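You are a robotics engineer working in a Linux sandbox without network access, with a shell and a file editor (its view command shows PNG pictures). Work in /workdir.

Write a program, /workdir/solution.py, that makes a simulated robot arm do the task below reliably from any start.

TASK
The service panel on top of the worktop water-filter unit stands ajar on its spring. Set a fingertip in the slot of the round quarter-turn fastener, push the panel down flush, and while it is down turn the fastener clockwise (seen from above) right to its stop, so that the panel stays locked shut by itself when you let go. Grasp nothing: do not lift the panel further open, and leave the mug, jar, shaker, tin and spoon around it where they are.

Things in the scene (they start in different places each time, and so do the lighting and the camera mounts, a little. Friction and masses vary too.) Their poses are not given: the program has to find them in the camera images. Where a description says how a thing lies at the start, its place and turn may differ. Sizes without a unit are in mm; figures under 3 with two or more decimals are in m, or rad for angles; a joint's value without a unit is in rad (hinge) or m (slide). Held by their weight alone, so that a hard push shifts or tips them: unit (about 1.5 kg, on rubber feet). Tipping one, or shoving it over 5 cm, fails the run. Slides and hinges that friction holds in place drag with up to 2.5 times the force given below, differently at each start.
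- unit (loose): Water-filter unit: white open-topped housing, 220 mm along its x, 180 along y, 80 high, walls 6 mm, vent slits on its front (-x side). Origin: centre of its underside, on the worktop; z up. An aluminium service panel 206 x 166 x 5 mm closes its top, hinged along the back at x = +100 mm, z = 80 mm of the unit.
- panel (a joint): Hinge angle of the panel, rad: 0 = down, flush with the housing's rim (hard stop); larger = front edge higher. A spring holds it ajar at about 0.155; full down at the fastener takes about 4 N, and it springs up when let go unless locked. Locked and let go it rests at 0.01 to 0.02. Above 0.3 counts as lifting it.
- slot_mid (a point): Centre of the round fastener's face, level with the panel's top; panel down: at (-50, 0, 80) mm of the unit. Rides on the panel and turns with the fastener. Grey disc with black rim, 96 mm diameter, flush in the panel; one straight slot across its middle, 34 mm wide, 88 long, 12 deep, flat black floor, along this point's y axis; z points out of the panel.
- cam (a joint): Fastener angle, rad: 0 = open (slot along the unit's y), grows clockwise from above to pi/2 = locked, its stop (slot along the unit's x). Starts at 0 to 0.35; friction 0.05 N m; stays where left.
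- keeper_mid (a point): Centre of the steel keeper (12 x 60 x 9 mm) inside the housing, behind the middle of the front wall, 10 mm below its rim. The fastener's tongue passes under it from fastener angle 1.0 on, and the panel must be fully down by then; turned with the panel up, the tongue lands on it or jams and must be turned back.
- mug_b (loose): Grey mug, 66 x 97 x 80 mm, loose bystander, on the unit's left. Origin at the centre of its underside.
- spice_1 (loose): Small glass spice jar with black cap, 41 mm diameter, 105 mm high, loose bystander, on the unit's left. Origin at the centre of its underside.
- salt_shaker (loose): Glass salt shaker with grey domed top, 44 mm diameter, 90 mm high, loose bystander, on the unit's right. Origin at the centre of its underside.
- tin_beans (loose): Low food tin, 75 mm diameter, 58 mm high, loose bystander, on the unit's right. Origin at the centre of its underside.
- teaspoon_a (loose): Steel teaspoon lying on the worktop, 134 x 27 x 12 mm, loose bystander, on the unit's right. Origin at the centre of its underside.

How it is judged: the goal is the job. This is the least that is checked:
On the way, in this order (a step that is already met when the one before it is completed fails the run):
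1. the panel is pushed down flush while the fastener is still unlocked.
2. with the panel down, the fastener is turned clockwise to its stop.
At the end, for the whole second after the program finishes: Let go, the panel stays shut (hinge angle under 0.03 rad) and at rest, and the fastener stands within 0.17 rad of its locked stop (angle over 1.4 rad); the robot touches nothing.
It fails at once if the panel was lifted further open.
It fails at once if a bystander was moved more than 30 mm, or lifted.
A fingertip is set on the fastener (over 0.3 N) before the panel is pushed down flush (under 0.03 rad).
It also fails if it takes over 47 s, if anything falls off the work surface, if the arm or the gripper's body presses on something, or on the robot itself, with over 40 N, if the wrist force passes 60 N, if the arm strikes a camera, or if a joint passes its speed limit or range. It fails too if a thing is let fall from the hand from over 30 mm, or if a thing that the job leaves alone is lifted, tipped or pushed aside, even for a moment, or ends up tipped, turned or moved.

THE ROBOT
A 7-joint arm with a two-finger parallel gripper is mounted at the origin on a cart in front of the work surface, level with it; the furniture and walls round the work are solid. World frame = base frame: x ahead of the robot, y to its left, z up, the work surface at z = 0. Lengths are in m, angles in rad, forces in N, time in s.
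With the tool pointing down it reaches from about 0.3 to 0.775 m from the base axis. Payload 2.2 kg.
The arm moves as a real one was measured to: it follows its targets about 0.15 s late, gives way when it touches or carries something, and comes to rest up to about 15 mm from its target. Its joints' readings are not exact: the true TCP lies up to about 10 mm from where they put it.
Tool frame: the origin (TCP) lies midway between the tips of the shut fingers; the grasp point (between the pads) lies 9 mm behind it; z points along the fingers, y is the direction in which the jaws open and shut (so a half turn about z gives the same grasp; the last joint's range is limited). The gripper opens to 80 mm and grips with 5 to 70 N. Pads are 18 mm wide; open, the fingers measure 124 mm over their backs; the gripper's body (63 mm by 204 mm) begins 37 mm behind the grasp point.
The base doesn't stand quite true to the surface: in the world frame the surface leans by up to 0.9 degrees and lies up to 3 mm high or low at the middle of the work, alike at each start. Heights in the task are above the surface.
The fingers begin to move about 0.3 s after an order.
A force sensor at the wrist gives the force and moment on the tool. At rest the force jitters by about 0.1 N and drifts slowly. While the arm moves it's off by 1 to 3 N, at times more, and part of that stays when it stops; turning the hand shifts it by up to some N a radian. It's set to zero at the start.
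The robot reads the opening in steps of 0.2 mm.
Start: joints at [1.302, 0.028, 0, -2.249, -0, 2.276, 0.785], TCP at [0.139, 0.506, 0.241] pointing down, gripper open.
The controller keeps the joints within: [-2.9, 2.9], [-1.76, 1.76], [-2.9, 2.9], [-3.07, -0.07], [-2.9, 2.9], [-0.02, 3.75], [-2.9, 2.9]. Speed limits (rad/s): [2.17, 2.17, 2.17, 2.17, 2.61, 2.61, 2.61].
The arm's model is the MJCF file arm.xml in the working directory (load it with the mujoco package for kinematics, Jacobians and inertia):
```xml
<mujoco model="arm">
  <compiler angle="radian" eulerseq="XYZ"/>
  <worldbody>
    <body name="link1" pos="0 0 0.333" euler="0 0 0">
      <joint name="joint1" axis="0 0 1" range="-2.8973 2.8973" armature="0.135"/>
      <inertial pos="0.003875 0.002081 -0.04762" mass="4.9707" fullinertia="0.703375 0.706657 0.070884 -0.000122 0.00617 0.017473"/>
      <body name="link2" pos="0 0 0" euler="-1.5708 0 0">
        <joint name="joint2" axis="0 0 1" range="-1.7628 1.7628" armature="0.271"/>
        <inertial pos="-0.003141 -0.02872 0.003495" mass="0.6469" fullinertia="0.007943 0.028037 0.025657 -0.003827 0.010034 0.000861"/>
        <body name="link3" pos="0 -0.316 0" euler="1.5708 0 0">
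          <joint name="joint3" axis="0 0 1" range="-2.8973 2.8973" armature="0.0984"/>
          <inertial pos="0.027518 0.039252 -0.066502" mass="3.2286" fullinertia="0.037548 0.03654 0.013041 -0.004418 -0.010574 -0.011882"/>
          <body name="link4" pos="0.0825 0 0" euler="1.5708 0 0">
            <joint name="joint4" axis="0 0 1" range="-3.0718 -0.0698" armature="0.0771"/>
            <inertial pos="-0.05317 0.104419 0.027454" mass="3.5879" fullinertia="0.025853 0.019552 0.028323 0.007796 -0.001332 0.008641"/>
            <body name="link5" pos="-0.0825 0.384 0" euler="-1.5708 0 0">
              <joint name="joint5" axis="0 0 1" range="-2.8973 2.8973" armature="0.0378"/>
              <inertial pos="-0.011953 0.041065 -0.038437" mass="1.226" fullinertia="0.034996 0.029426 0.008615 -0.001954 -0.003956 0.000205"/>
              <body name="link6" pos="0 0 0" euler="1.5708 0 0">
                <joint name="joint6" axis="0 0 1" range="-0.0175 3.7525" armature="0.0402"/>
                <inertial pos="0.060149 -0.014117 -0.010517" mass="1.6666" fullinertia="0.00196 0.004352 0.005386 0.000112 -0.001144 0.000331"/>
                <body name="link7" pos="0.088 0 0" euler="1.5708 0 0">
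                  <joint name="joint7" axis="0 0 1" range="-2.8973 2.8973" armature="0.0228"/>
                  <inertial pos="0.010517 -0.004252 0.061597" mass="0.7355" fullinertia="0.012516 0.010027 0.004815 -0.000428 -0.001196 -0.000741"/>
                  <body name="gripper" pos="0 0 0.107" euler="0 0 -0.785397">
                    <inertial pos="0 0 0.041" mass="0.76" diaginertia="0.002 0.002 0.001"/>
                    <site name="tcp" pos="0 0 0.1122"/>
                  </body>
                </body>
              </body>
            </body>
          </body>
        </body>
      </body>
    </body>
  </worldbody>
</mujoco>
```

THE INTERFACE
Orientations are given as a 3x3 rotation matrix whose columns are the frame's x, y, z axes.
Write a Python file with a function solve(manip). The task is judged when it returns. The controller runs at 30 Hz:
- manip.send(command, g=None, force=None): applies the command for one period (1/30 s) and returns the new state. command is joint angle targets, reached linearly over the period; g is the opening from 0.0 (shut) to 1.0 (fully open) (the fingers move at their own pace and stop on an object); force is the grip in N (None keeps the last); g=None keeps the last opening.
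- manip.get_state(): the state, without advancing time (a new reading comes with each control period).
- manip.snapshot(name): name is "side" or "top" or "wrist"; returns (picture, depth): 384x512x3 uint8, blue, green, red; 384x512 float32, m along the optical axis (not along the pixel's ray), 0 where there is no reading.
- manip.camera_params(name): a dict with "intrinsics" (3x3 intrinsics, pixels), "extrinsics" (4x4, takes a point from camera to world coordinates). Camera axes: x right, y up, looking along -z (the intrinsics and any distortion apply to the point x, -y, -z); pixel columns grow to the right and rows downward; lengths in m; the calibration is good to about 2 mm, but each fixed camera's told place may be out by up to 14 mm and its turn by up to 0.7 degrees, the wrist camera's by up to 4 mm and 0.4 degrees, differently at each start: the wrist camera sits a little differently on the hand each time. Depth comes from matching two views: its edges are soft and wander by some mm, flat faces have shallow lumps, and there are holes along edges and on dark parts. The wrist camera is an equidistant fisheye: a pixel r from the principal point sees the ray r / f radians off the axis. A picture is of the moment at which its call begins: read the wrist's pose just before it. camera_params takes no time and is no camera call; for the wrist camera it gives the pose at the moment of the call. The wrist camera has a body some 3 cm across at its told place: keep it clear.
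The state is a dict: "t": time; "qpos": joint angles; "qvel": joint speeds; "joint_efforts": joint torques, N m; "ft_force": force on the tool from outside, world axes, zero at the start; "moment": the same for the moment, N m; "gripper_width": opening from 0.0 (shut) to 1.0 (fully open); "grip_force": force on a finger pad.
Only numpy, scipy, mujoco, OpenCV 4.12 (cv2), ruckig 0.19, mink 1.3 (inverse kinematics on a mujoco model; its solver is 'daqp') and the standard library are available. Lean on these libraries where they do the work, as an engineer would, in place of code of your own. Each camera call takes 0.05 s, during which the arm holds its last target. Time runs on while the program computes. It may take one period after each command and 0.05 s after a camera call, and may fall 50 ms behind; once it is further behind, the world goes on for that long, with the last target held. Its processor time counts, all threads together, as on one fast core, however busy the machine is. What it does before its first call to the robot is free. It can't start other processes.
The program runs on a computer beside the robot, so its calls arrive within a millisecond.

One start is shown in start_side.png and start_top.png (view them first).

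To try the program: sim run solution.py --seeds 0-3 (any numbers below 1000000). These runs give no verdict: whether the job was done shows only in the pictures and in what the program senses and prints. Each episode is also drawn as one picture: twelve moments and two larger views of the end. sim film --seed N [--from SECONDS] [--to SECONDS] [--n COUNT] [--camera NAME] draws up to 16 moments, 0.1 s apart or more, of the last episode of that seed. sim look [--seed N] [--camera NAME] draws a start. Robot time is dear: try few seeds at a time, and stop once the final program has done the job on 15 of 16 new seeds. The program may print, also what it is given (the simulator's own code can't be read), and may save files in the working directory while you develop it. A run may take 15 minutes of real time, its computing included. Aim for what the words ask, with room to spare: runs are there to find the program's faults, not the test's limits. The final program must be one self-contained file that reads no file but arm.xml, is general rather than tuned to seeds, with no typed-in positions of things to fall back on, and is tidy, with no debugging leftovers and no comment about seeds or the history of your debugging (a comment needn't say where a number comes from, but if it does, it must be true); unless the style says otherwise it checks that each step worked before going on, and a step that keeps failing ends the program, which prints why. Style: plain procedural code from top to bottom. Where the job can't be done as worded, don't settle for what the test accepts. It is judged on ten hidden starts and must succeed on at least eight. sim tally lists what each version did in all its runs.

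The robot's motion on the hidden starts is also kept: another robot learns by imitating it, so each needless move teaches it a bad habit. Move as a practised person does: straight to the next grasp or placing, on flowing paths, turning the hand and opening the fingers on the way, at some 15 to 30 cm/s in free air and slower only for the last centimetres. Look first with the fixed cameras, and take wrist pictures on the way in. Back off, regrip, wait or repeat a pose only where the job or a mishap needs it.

View /workdir/start_side.png

View /workdir/start_top.png

```bash
cd /workdir; ls -la; cat arm.xml | head -5; sim --help; sim run --help; sim look --help; sim film --help; nproc
```

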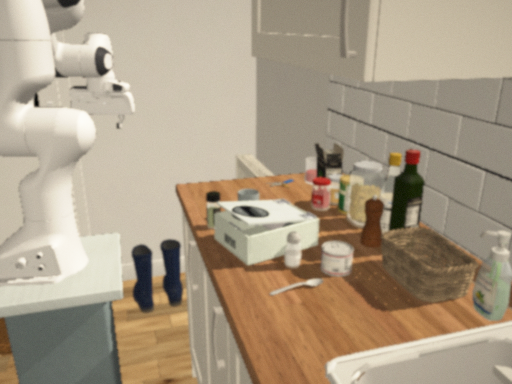

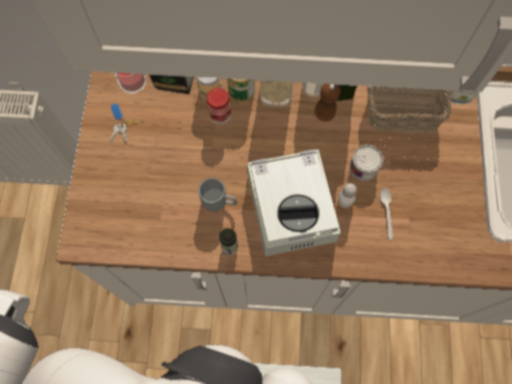

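```text
total 504
drwxr-xr-x  3 agent agent   4096 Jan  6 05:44 .
drwxr-xr-x 23 root  root    4096 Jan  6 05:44 ..
-rw-r--r--  1 agent agent   2543 Jan  1  1970 arm.xml
drwxr-xr-x  2 agent agent   4096 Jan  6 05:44 pics
-rw-r--r--  1 agent agent 291410 Jan  1  1970 start_side.png
-rw-r--r--  1 agent agent 200711 Jan  1  1970 start_top.png
<mujoco model="arm">
  <compiler angle="radian" eulerseq="XYZ"/>
  <worldbody>
    <body name="link1" pos="0 0 0.333" euler="0 0 0">
      <joint name="joint1" axis="0 0 1" range="-2.8973 2.8973" armature="0.135"/>
usage: sim [-h] {run,look,film,tally} ...

positional arguments:
  {run,look,film,tally}

options:
  -h, --help            show this help message and exit
usage: sim run [-h] [--seeds SEEDS] [--film] program

positional arguments:
  program

options:
  -h, --help     show this help message and exit
  --seeds SEEDS
  --film
usage: sim look [-h] [--seed SEED] [--camera CAMERA]

options:
  -h, --help       show this help message and exit
  --seed SEED
  --camera CAMERA
usage: sim film [-h] [--seed SEED] [--from START] [--to STOP] [--n N]
                [--camera CAMERA]

options:
  -h, --help       show this help message and exit
  --seed SEED
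  --from START
  --to STOP
  --n N
  --camera CAMERA
4
```

```bash
cd /workdir; mkdir -p data; cat > grab.py <<'E'
import numpy as np, pickle, os, time
def solve(manip):
    d={'state':manip.get_state()}
    for n in ('top','side','wrist'):
        d[n]=(manip.camera_params(n),)+tuple(manip.snapshot(n))
    k=len(os.listdir('data'))
    fn='data/g_%d.pkl'%(time.time()*1000)
    pickle.dump(d,open(fn,'wb'))
    print(fn); print(d['state']); 
    for n in ('top','side','wrist'): print(n,d[n][0])
E
sim run grab.py --seeds 0-5; ls data pics
```

```text
seed 0: ran (1.45 s)
  peaks (forces smoothed over 0.04 s; joint_speed as a share of its limit): {'wrist_N': 0.05, 'joint_speed': 0.0}
  printed:
    data/g_1799214299409.pkl
    {'t': 0.0, 'qpos': array([ 1.30189170e+00,  3.19231252e-02,  1.16509520e-04, -2.24803249e+00,
           -7.91899937e-07,  2.27634099e+00,  7.85416372e-01]), 'qvel': array([-0.00224741, -0.00067867, -0.00165256,  0.00075154,  0.00128845,
            0.00371032,  0.00045004]), 'joint_efforts': array([-4.39072542e-02, -2.98917663e+01,  6.92922725e-03,  2.15368055e+01,
            4.79514645e-01,  2.42807481e+00, -1.00841914e-01]), 'ft_force': array([0., 0., 0.]), 'moment': array([-0.00310511, -0.0020085 , -0.00467058]), 'grip_force': 0.0, 'gripper_width': 0.9987577639751553}
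    top {'intrinsics': array([[555.08104337,   0.        , 260.50174565],
           [  0.        , 555.08104337, 193.98196667],
           [  0.        ,   0.        ,   1.        ]]), 'extrinsics': array([[ 0.09354714,  0.93733059, -0.33564907,  0.1156878 ],
           [-0.99554361,  0.09209738, -0.02027288,  0.04649767],
           [ 0.01191001,  0.33604976,  0.94176893,  1.32641921],
           [ 0.        ,  0.        ,  0.        ,  1.        ]])}
    side {'intrinsics': array([[463.57545659,   0.        , 257.96156265],
           [  0.        , 463.57545659, 199.27613726],
           [  0.        ,   0.        ,   1.        ]]), 'extrinsics': array([[ 0.953444  ,  0.12950545, -0.27234697,  0.17642383],
           [-0.3002201 ,  0.32225494, -0.89778597, -1.12551845],
           [-0.02850302,  0.93775268,  0.34613218,  0.5393146 ],
           [ 0.        ,  0.        ,  0.        ,  1.        ]])}
    wrist {'intrinsics': array([[320.47266715,   0.        , 251.72386793],
           [  0.        , 320.47266715, 187.64540119],
           [  0.        ,   0.        ,   1.        ]]), 'extrinsics': array([[ 9.63560127e-01,  2.46647785e-01,  1.03521746e-01,
             1.49016791e-01],
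           [-2.67491381e-01,  8.87760958e-01,  3.74604915e-01,
             5.92275536e-01],
           [ 4.92907482e-04, -3.88645534e-01,  9.21387218e-01,
             3.31557784e-01],
           [ 0.00000000e+00,  0.00000000e+00,  0.00000000e+00,
             1.00000000e+00]])}
seed 1: ran (1.45 s)
  peaks (forces smoothed over 0.04 s; joint_speed as a share of its limit): {'wrist_N': 0.05, 'joint_speed': 0.0}
  printed:
    data/g_1799214299398.pkl
    {'t': 0.0, 'qpos': array([ 1.30190217e+00,  3.19327213e-02,  1.01906914e-04, -2.24804291e+00,
            2.16600180e-06,  2.27636869e+00,  7.85395675e-01]), 'qvel': array([-0.00192186,  0.00014812,  0.00259494,  0.00267751,  0.00156791,
            0.00202043,  0.00108786]), 'joint_efforts': array([-4.29334105e-02, -2.98845200e+01,  1.04127984e-02,  2.15454314e+01,
            4.85969577e-01,  2.43085791e+00, -1.00955372e-01]), 'ft_force': array([0., 0., 0.]), 'moment': array([ 0.00460898, -0.01054512,  0.00311988]), 'grip_force': 0.0, 'gripper_width': 0.9987577639751553}
    top {'intrinsics': array([[555.08104337,   0.        , 260.50174565],
           [  0.        , 555.08104337, 193.98196667],
           [  0.        ,   0.        ,   1.        ]]), 'extrinsics': array([[ 0.05908716,  0.94774177, -0.31351912,  0.10552731],
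           [-0.99824464,  0.05482456, -0.02240346,  0.03870426],
           [-0.00404415,  0.31429254,  0.94931757,  1.31571159],
           [ 0.        ,  0.        ,  0.        ,  1.        ]])}
    side {'intrinsics': array([[463.57545659,   0.        , 257.96156265],
           [  0.        , 463.57545659, 199.27613726],
           [  0.        ,   0.        ,   1.        ]]), 'extrinsics': array([[ 0.95689948,  0.12208216, -0.26351343,  0.19432446],
           [-0.29012566,  0.36104697, -0.88626869, -1.12108392],
           [-0.01305687,  0.92452205,  0.38090483,  0.56335915],
           [ 0.        ,  0.        ,  0.        ,  1.        ]])}
    wrist {'intrinsics': array([[320.47266715,   0.        , 251.72386793],
           [  0.        , 320.47266715, 187.64540119],
           [  0.        ,   0.        ,   1.        ]]), 'extrinsics': array([[ 9.63560127e-01,  2.46647785e-01,  1.03521746e-01,
             1.49018498e-01],
           [-2.67491381e-01,  8.87760958e-01,  3.74604915e-01,
             5.92274026e-01],
           [ 4.92907482e-04, -3.88645534e-01,  9.21387218e-01,
             3.31552475e-01],
           [ 0.00000000e+00,  0.00000000e+00,  0.00000000e+00,
             1.00000000e+00]])}
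seed 2: ran (1.45 s)
  peaks (forces smoothed over 0.04 s; joint_speed as a share of its limit): {'wrist_N': 0.05, 'joint_speed': 0.0}
  printed:
    data/g_1799214299302.pkl
    {'t': 0.0, 'qpos': array([ 1.30191626e+00,  3.19330797e-02,  1.08641376e-04, -2.24803346e+00,
           -9.22609065e-06,  2.27637709e+00,  7.85402653e-01]), 'qvel': array([ 0.0013667 ,  0.00103639,  0.0015254 , -0.0008715 ,  0.00129308,
            0.00088447,  0.00039968]), 'joint_efforts': array([-4.40379807e-02, -2.98911713e+01, -4.17402846e-04,  2.15367265e+01,
            4.81499852e-01,  2.42856661e+00, -1.08679957e-01]), 'ft_force': array([0., 0., 0.]), 'moment': array([ 0.00116075,  0.00605573, -0.00329818]), 'grip_force': 0.0, 'gripper_width': 0.9987577639751553}
    top {'intrinsics': array([[555.08104337,   0.        , 260.50174565],
           [  0.        , 555.08104337, 193.98196667],
           [  0.        ,   0.        ,   1.        ]]), 'extrinsics': array([[ 0.07588543,  0.94018866, -0.3320944 ,  0.0989619 ],
           [-0.99711379,  0.07077032, -0.02748903,  0.02778532],
           [-0.00234245,  0.33322193,  0.94284551,  1.35367158],
           [ 0.        ,  0.        ,  0.        ,  1.        ]])}
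    side {'intrinsics': array([[463.57545659,   0.        , 257.96156265],
           [  0.        , 463.57545659, 199.27613726],
           [  0.        ,   0.        ,   1.        ]]), 'extrinsics': array([[ 0.95748422,  0.11092245, -0.26630841,  0.20160288],
           [-0.28813941,  0.32249712, -0.9016492 , -1.12124818],
           [-0.01412944,  0.94004884,  0.34074704,  0.55983406],
           [ 0.        ,  0.        ,  0.        ,  1.        ]])}
    wrist {'intrinsics': array([[320.47266715,   0.        , 251.72386793],
           [  0.        , 320.47266715, 187.64540119],
           [  0.        ,   0.        ,   1.        ]]), 'extrinsics': array([[ 9.63560127e-01,  2.46647785e-01,  1.03521746e-01,
             1.49019865e-01],
           [-2.67491381e-01,  8.87760958e-01,  3.74604915e-01,
             5.92280493e-01],
           [ 4.92907482e-04, -3.88645534e-01,  9.21387218e-01,
             3.31543904e-01],
           [ 0.00000000e+00,  0.00000000e+00,  0.00000000e+00,
             1.00000000e+00]])}
seed 3: ran (1.45 s)
  peaks (forces smoothed over 0.04 s; joint_speed as a share of its limit): {'wrist_N': 0.05, 'joint_speed': 0.0}
  printed:
    data/g_1799214299413.pkl
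    {'t': 0.0, 'qpos': array([ 1.30190611e+00,  3.19311956e-02,  9.81830991e-05, -2.24803465e+00,
            1.62587278e-05,  2.27636317e+00,  7.85405955e-01]), 'qvel': array([ 0.0002046 ,  0.00147578, -0.00024813, -0.00035315,  0.00021449,
           -0.00102405,  0.00010935]), 'joint_efforts': array([-3.66810750e-02, -2.98880769e+01,  3.36582205e-03,  2.15301087e+01,
            4.81311461e-01,  2.43277256e+00, -9.94430332e-02]), 'ft_force': array([0., 0., 0.]), 'moment': array([-0.00306747, -0.00426434, -0.00652092]), 'grip_force': 0.0, 'gripper_width': 0.9987577639751553}
    top {'intrinsics': array([[555.08104337,   0.        , 260.50174565],
           [  0.        , 555.08104337, 193.98196667],
           [  0.        ,   0.        ,   1.        ]]), 'extrinsics': array([[ 0.11330482,  0.94104272, -0.31874852,  0.11325449],
           [-0.99346018,  0.11185867, -0.02290221,  0.0277798 ],
           [ 0.01410283,  0.3192589 ,  0.94756259,  1.34684397],
           [ 0.        ,  0.        ,  0.        ,  1.        ]])}
    side {'intrinsics': array([[463.57545659,   0.        , 257.96156265],
           [  0.        , 463.57545659, 199.27613726],
           [  0.        ,   0.        ,   1.        ]]), 'extrinsics': array([[ 0.95647968,  0.07899516, -0.2809028 ,  0.17593313],
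           [-0.29012415,  0.36044135, -0.88651566, -1.12015394],
           [ 0.03121854,  0.9294309 ,  0.36767323,  0.55801643],
           [ 0.        ,  0.        ,  0.        ,  1.        ]])}
    wrist {'intrinsics': array([[320.47266715,   0.        , 251.72386793],
           [  0.        , 320.47266715, 187.64540119],
           [  0.        ,   0.        ,   1.        ]]), 'extrinsics': array([[ 9.63560127e-01,  2.46647785e-01,  1.03521746e-01,
             1.49017519e-01],
           [-2.67491381e-01,  8.87760958e-01,  3.74604915e-01,
             5.92277041e-01],
           [ 4.92907482e-04, -3.88645534e-01,  9.21387218e-01,
             3.31554365e-01],
           [ 0.00000000e+00,  0.00000000e+00,  0.00000000e+00,
             1.00000000e+00]])}
seed 4: ran (1.45 s)
  peaks (forces smoothed over 0.04 s; joint_speed as a share of its limit): {'wrist_N': 0.05, 'joint_speed': 0.0}
  printed:
    data/g_1799214307412.pkl
    {'t': 0.0, 'qpos': array([ 1.30190464e+00,  3.19331621e-02,  1.05684571e-04, -2.24802626e+00,
            4.35022779e-06,  2.27636246e+00,  7.85383233e-01]), 'qvel': array([-0.0006648 , -0.00074528, -0.00083085,  0.00127659,  0.00106834,
           -0.00011542,  0.00010358]), 'joint_efforts': array([-4.14375122e-02, -2.98970358e+01,  7.17780821e-04,  2.15380554e+01,
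            4.78015019e-01,  2.43810625e+00, -1.10435377e-01]), 'ft_force': array([0., 0., 0.]), 'moment': array([ 0.01211207, -0.00869939,  0.01300698]), 'grip_force': 0.0, 'gripper_width': 0.9987577639751553}
    top {'intrinsics': array([[555.08104337,   0.        , 260.50174565],
           [  0.        , 555.08104337, 193.98196667],
           [  0.        ,   0.        ,   1.        ]]), 'extrinsics': array([[ 3.88817696e-02,  9.40718022e-01, -3.36953723e-01,
             1.09330755e-01],
           [-9.99243787e-01,  3.65203663e-02, -1.33460463e-02,
             3.56710288e-02],
           [-2.49192857e-04,  3.37217832e-01,  9.41426615e-01,
             1.30883184e+00],
           [ 0.00000000e+00,  0.00000000e+00,  0.00000000e+00,
             1.00000000e+00]])}
    side {'intrinsics': array([[463.57545659,   0.        , 257.96156265],
           [  0.        , 463.57545659, 199.27613726],
           [  0.        ,   0.        ,   1.        ]]), 'extrinsics': array([[ 0.95613694,  0.09039225, -0.27862412,  0.18297516],
           [-0.29250827,  0.34505853, -0.89183716, -1.12255864],
           [ 0.01552646,  0.93421831,  0.35636369,  0.56420616],
           [ 0.        ,  0.        ,  0.        ,  1.        ]])}
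    wrist {'intrinsics': array([[320.47266715,   0.        , 251.72386793],
           [  0.        , 320.47266715, 187.64540119],
           [  0.        ,   0.        ,   1.        ]]), 'extrinsics': array([[ 9.63560127e-01,  2.46647785e-01,  1.03521746e-01,
             1.49018853e-01],
           [-2.67491381e-01,  8.87760958e-01,  3.74604915e-01,
             5.92271210e-01],
           [ 4.92907482e-04, -3.88645534e-01,  9.21387218e-01,
             3.31552706e-01],
           [ 0.00000000e+00,  0.00000000e+00,  0.00000000e+00,
             1.00000000e+00]])}
seed 5: ran (1.45 s)
  peaks (forces smoothed over 0.04 s; joint_speed as a share of its limit): {'wrist_N': 0.05, 'joint_speed': 0.0}
  printed:
    data/g_1799214307310.pkl
    {'t': 0.0, 'qpos': array([ 1.30190690e+00,  3.19220594e-02,  1.02961910e-04, -2.24805062e+00,
            6.33934268e-06,  2.27634930e+00,  7.85380061e-01]), 'qvel': array([-0.00111308, -0.0017301 ,  0.00086822,  0.00071683,  0.00119581,
           -0.00247733, -0.0011872 ]), 'joint_efforts': array([-3.84150894e-02, -2.98987958e+01,  7.35914976e-03,  2.15267733e+01,
            4.76707403e-01,  2.42676700e+00, -9.78847993e-02]), 'ft_force': array([0., 0., 0.]), 'moment': array([-0.00102361,  0.00273988,  0.00439205]), 'grip_force': 0.0, 'gripper_width': 0.9987577639751553}
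    top {'intrinsics': array([[555.08104337,   0.        , 260.50174565],
           [  0.        , 555.08104337, 193.98196667],
           [  0.        ,   0.        ,   1.        ]]), 'extrinsics': array([[ 0.06382405,  0.93724559, -0.34277863,  0.08639112],
           [-0.99794778,  0.06171953, -0.01705683,  0.03477521],
           [ 0.0051697 ,  0.34316381,  0.93926134,  1.34129366],
           [ 0.        ,  0.        ,  0.        ,  1.        ]])}
    side {'intrinsics': array([[463.57545659,   0.        , 257.96156265],
           [  0.        , 463.57545659, 199.27613726],
           [  0.        ,   0.        ,   1.        ]]), 'extrinsics': array([[ 0.96330042,  0.11068682, -0.24454186,  0.200841  ],
           [-0.26768675,  0.32858235, -0.9057469 , -1.13217182],
           [-0.0199021 ,  0.93796699,  0.34615291,  0.55377831],
           [ 0.        ,  0.        ,  0.        ,  1.        ]])}
    wrist {'intrinsics': array([[320.47266715,   0.        , 251.72386793],
           [  0.        , 320.47266715, 187.64540119],
           [  0.        ,   0.        ,   1.        ]]), 'extrinsics': array([[ 9.63560127e-01,  2.46647785e-01,  1.03521746e-01,
             1.49018723e-01],
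           [-2.67491381e-01,  8.87760958e-01,  3.74604915e-01,
             5.92281699e-01],
           [ 4.92907482e-04, -3.88645534e-01,  9.21387218e-01,
             3.31547418e-01],
           [ 0.00000000e+00,  0.00000000e+00,  0.00000000e+00,
             1.00000000e+00]])}
6 run
data:
g_1799214299302.pkl
g_1799214299398.pkl
g_1799214299409.pkl
g_1799214299413.pkl
g_1799214307310.pkl
g_1799214307412.pkl

pics:
```

```bash
cd /workdir; cat > v.py <<'E'
import pickle,glob,cv2,numpy as np
rows=[]
for f in sorted(glob.glob('data/g_*'))[:6]:
    d=pickle.load(open(f,'rb'))
    p,im,dep=d['top']
    K=p['intrinsics'];T=p['extrinsics']
    v,u=np.mgrid[:384,:512]
    P=np.stack([(u-K[0,2])/K[0,0]*dep,-(v-K[1,2])/K[1,1]*dep,-dep],-1)@T[:3,:3].T+T[:3,3]
    z=cv2.applyColorMap(np.clip(P[...,2]/0.14*255,0,255).astype(np.uint8),cv2.COLORMAP_JET); z[dep==0]=0
    s=np.s_[110:290,190:400]
    rows.append(np.vstack([cv2.resize(a[s],None,fx=2.5,fy=2.5,interpolation=cv2.INTER_CUBIC) for a in (im,z)]))
cv2.imwrite('pics/a.png',np.vstack([np.hstack(rows[:3]),np.hstack(rows[3:])]))
cv2.imwrite('pics/w.png',d['wrist'][1])
E
python3 v.py
```

View /workdir/pics/a.png

View /workdir/pics/w.png

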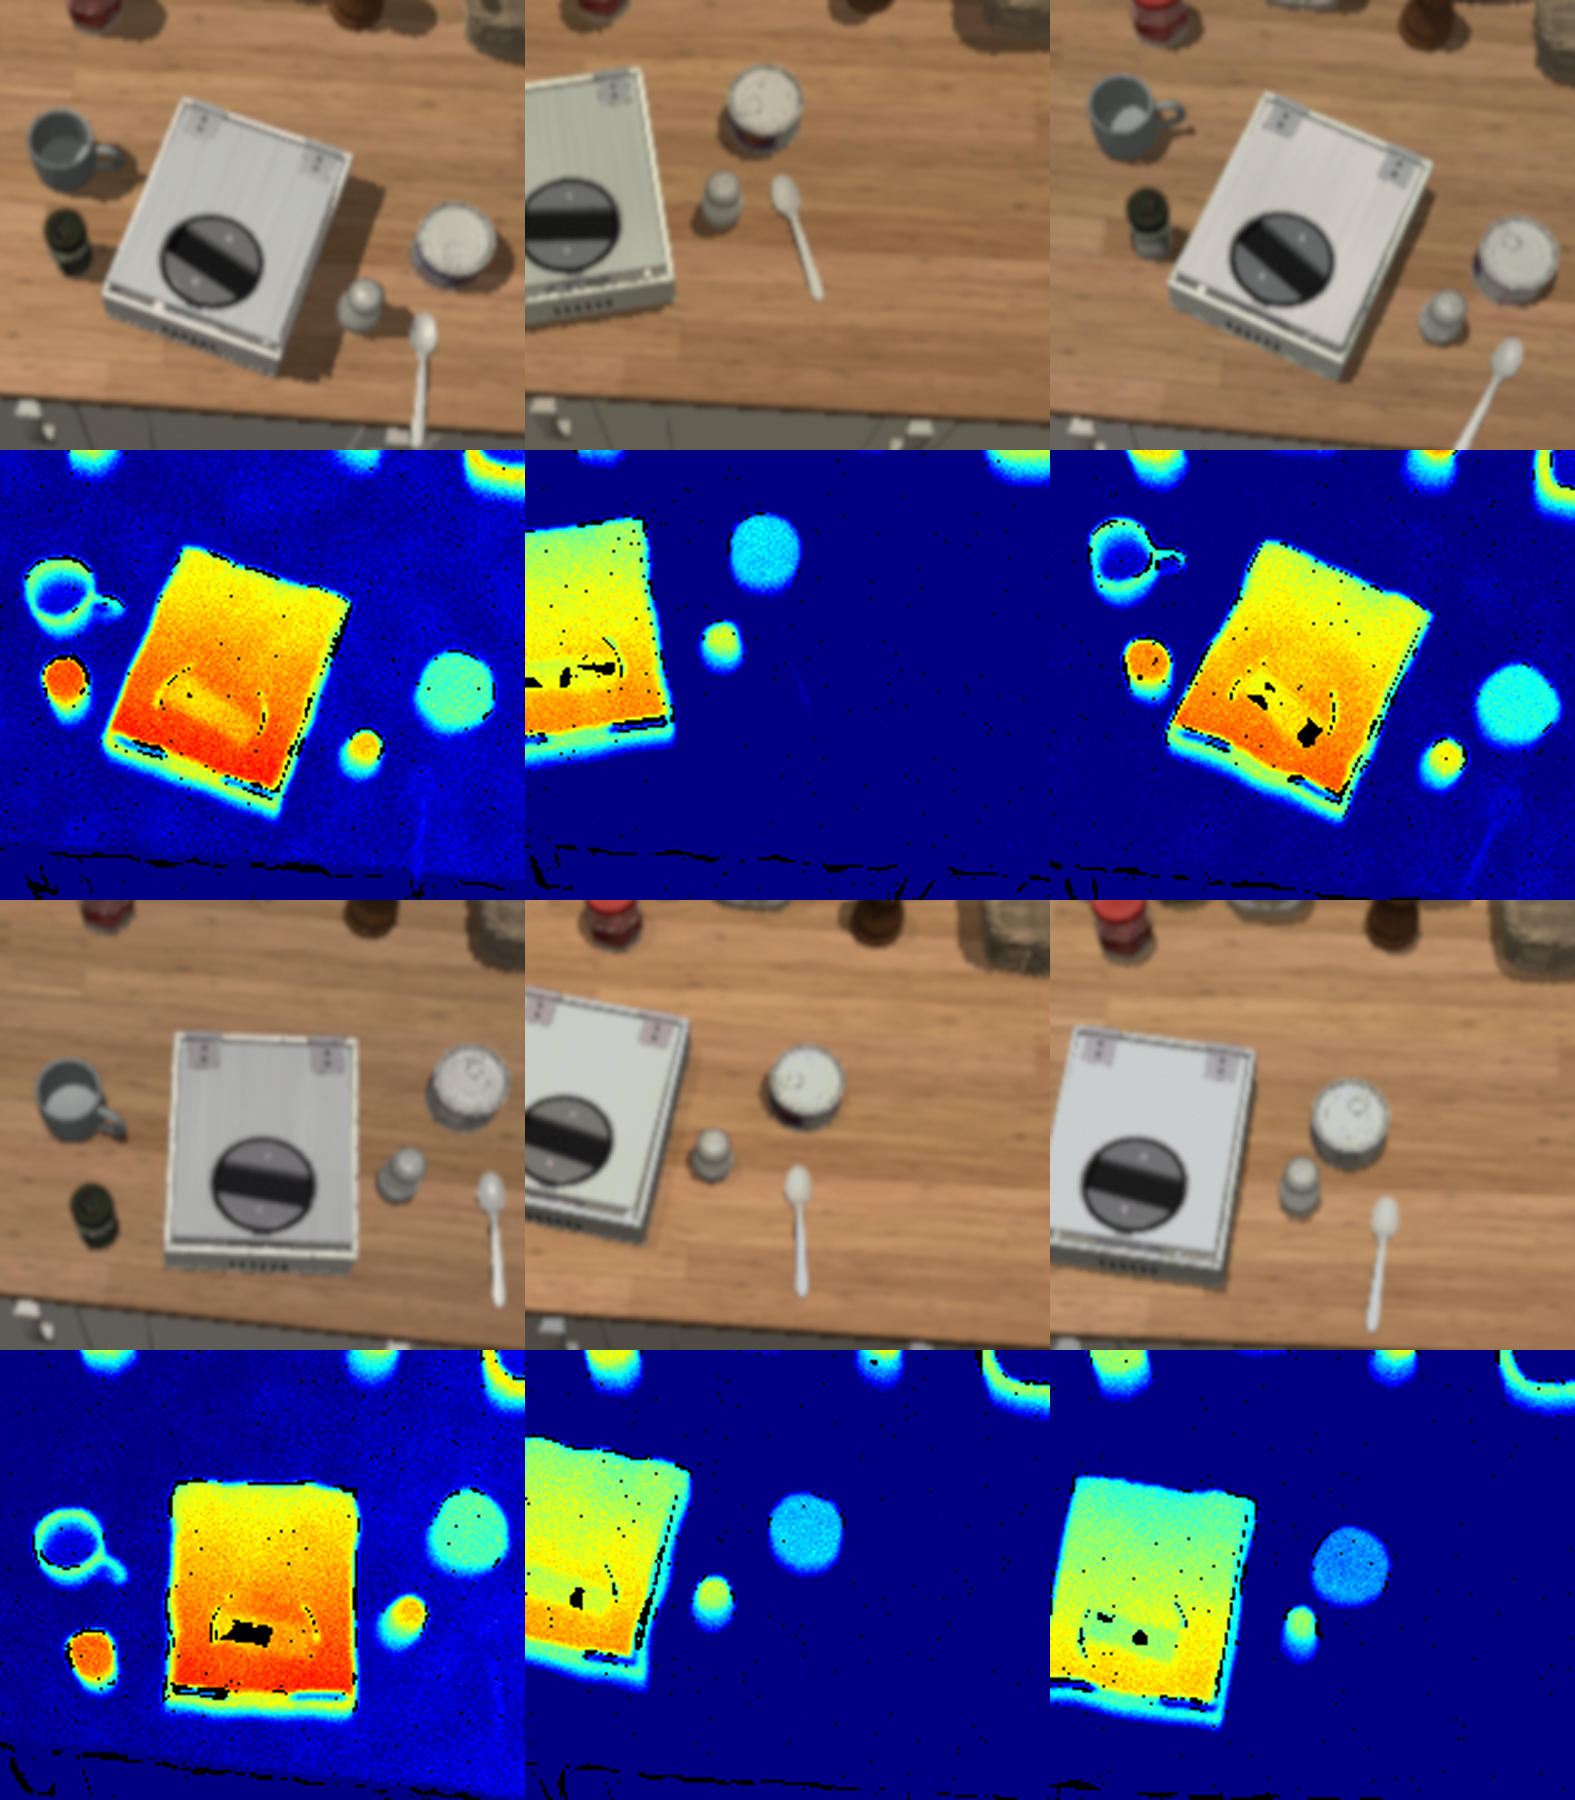

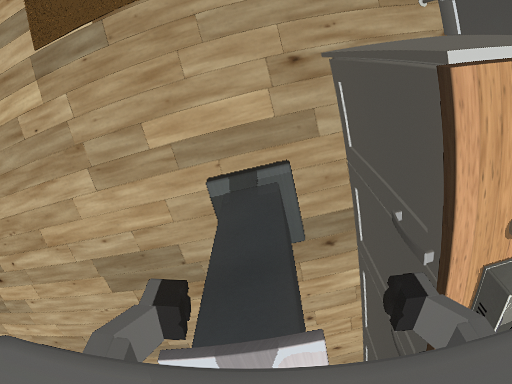

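```bash
cd /workdir; cat > per.py <<'E'
import numpy as np, cv2
def cloud(view, step):
    cam,_,depth,fisheye=view
    K,T=cam['intrinsics'],cam['extrinsics']
    v,u=np.mgrid[0:depth.shape[0]:step,0:depth.shape[1]:step]
    d=depth[::step,::step]; ok=d>0
    x,y,d=(u[ok]-K[0,2])/K[0,0],(v[ok]-K[1,2])/K[1,1],d[ok]
    if fisheye:
        r=np.hypot(x,y)+1e-9; s=np.tan(np.minimum(r,1.4))/r; x,y=x*s,y*s
    return np.c_[x*d,-y*d,-d]@T[:3,:3].T+T[:3,3]
def fit_plane(p,tols):
    A=np.c_[p[:,:2],np.ones(len(p))]; keep=np.ones(len(p),bool)
    for t in tols:
        c=np.linalg.lstsq(A[keep],p[keep,2],rcond=None)[0]
        keep=np.abs(A@c-p[:,2])<t
    return c
def find_unit(view):
    p=cloud(view,1)
    p=p[(p[:,0]>0.2)&(np.hypot(p[:,0],p[:,1])<0.9)]
    top=fit_plane(p[np.abs(p[:,2])<0.04][::10],(0.02,0.01,0.005,0.005))
    p[:,2]-=p[:,:2]@top[:2]+top[2]
    p=p[(p[:,2]>0.065)&(p[:,2]<0.13)]
    cell=0.004; lo=p[:,:2].min(0)-0.06
    ij=((p[:,:2]-lo)/cell).astype(int)
    g=np.zeros(ij.max(0)+16,np.uint8); g[ij[:,0],ij[:,1]]=1
    g=cv2.morphologyEx(g,cv2.MORPH_CLOSE,np.ones((2,2),np.uint8))
    cs,_=cv2.findContours(g,cv2.RETR_EXTERNAL,cv2.CHAIN_APPROX_SIMPLE)
    cv2.drawContours(g,cs,-1,1,-1)
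    g=cv2.morphologyEx(g,cv2.MORPH_OPEN,cv2.getStructuringElement(cv2.MORPH_ELLIPSE,(21,21)))
    n,lab=cv2.connectedComponents(g)
    for k in range(1,n):
        q=p[lab[ij[:,0],ij[:,1]]==k]
        c,s,a=cv2.minAreaRect(q[:,:2].astype(np.float32))
        pl=fit_plane(q,(0.01,0.005,0.004,0.004))
        print(np.round(c,3),np.round(s,3),round(a,1),np.round(np.hypot(*pl[:2]),3),np.degrees(np.arctan2(-pl[1],-pl[0])).round(1),top.round(3))
if __name__=='__main__':
    import pickle,glob
    for f in sorted(glob.glob('data/g_*')):
        d=pickle.load(open(f,'rb')); print(f)
        find_unit(d['top']+(False,))
    p=np.vstack([cloud(d[n]+(False,),1) for n in ('top','side')])
    p=p[(abs(p[:,1])<0.6)&(p[:,0]>0.3)]
    for z in np.arange(0.12,1.0,0.05):
        q=p[(p[:,2]>z)&(p[:,2]<z+.05)]
        if len(q): print(round(z,2),np.percentile(q[:,0],[0.5,5]).round(3))
E
python3 per.py
```

```text
data/g_1799214299302.pkl
[0.541 0.017] [0.176 0.223] 72.6 0.154 -16.4 [ 0.001 -0.008  0.005]
data/g_1799214299398.pkl
[0.539 0.203] [0.224 0.177] 12.6 0.143 11.3 [-0.006 -0.003 -0.003]
data/g_1799214299409.pkl
[0.56  0.003] [0.177 0.227] 69.4 0.133 -17.8 [-0.006 -0.011  0.002]
data/g_1799214299413.pkl
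[ 0.519 -0.026] [0.224 0.176] 4.9 0.151 2.9 [-0.007 -0.02   0.009]
data/g_1799214307310.pkl
[0.556 0.185] [0.178 0.226] 81.8 0.141 -10.2 [-0.004 -0.011 -0.007]
data/g_1799214307412.pkl
[0.522 0.131] [0.178 0.225] 83.4 0.15 -6.0 [-0.007 -0.01  -0.013]
0.12 [0.787 0.819]
0.17 [0.817 0.845]
0.22 [0.792 0.868]
0.27 [0.776 0.942]
0.32 [0.936 0.942]
0.37 [0.631 0.933]
0.42 [0.606 0.608]
0.47 [0.587 0.607]
0.52 [0.58  0.607]
0.57 [0.579 0.607]
0.62 [0.583 0.608]
0.67 [0.607 0.609]
```

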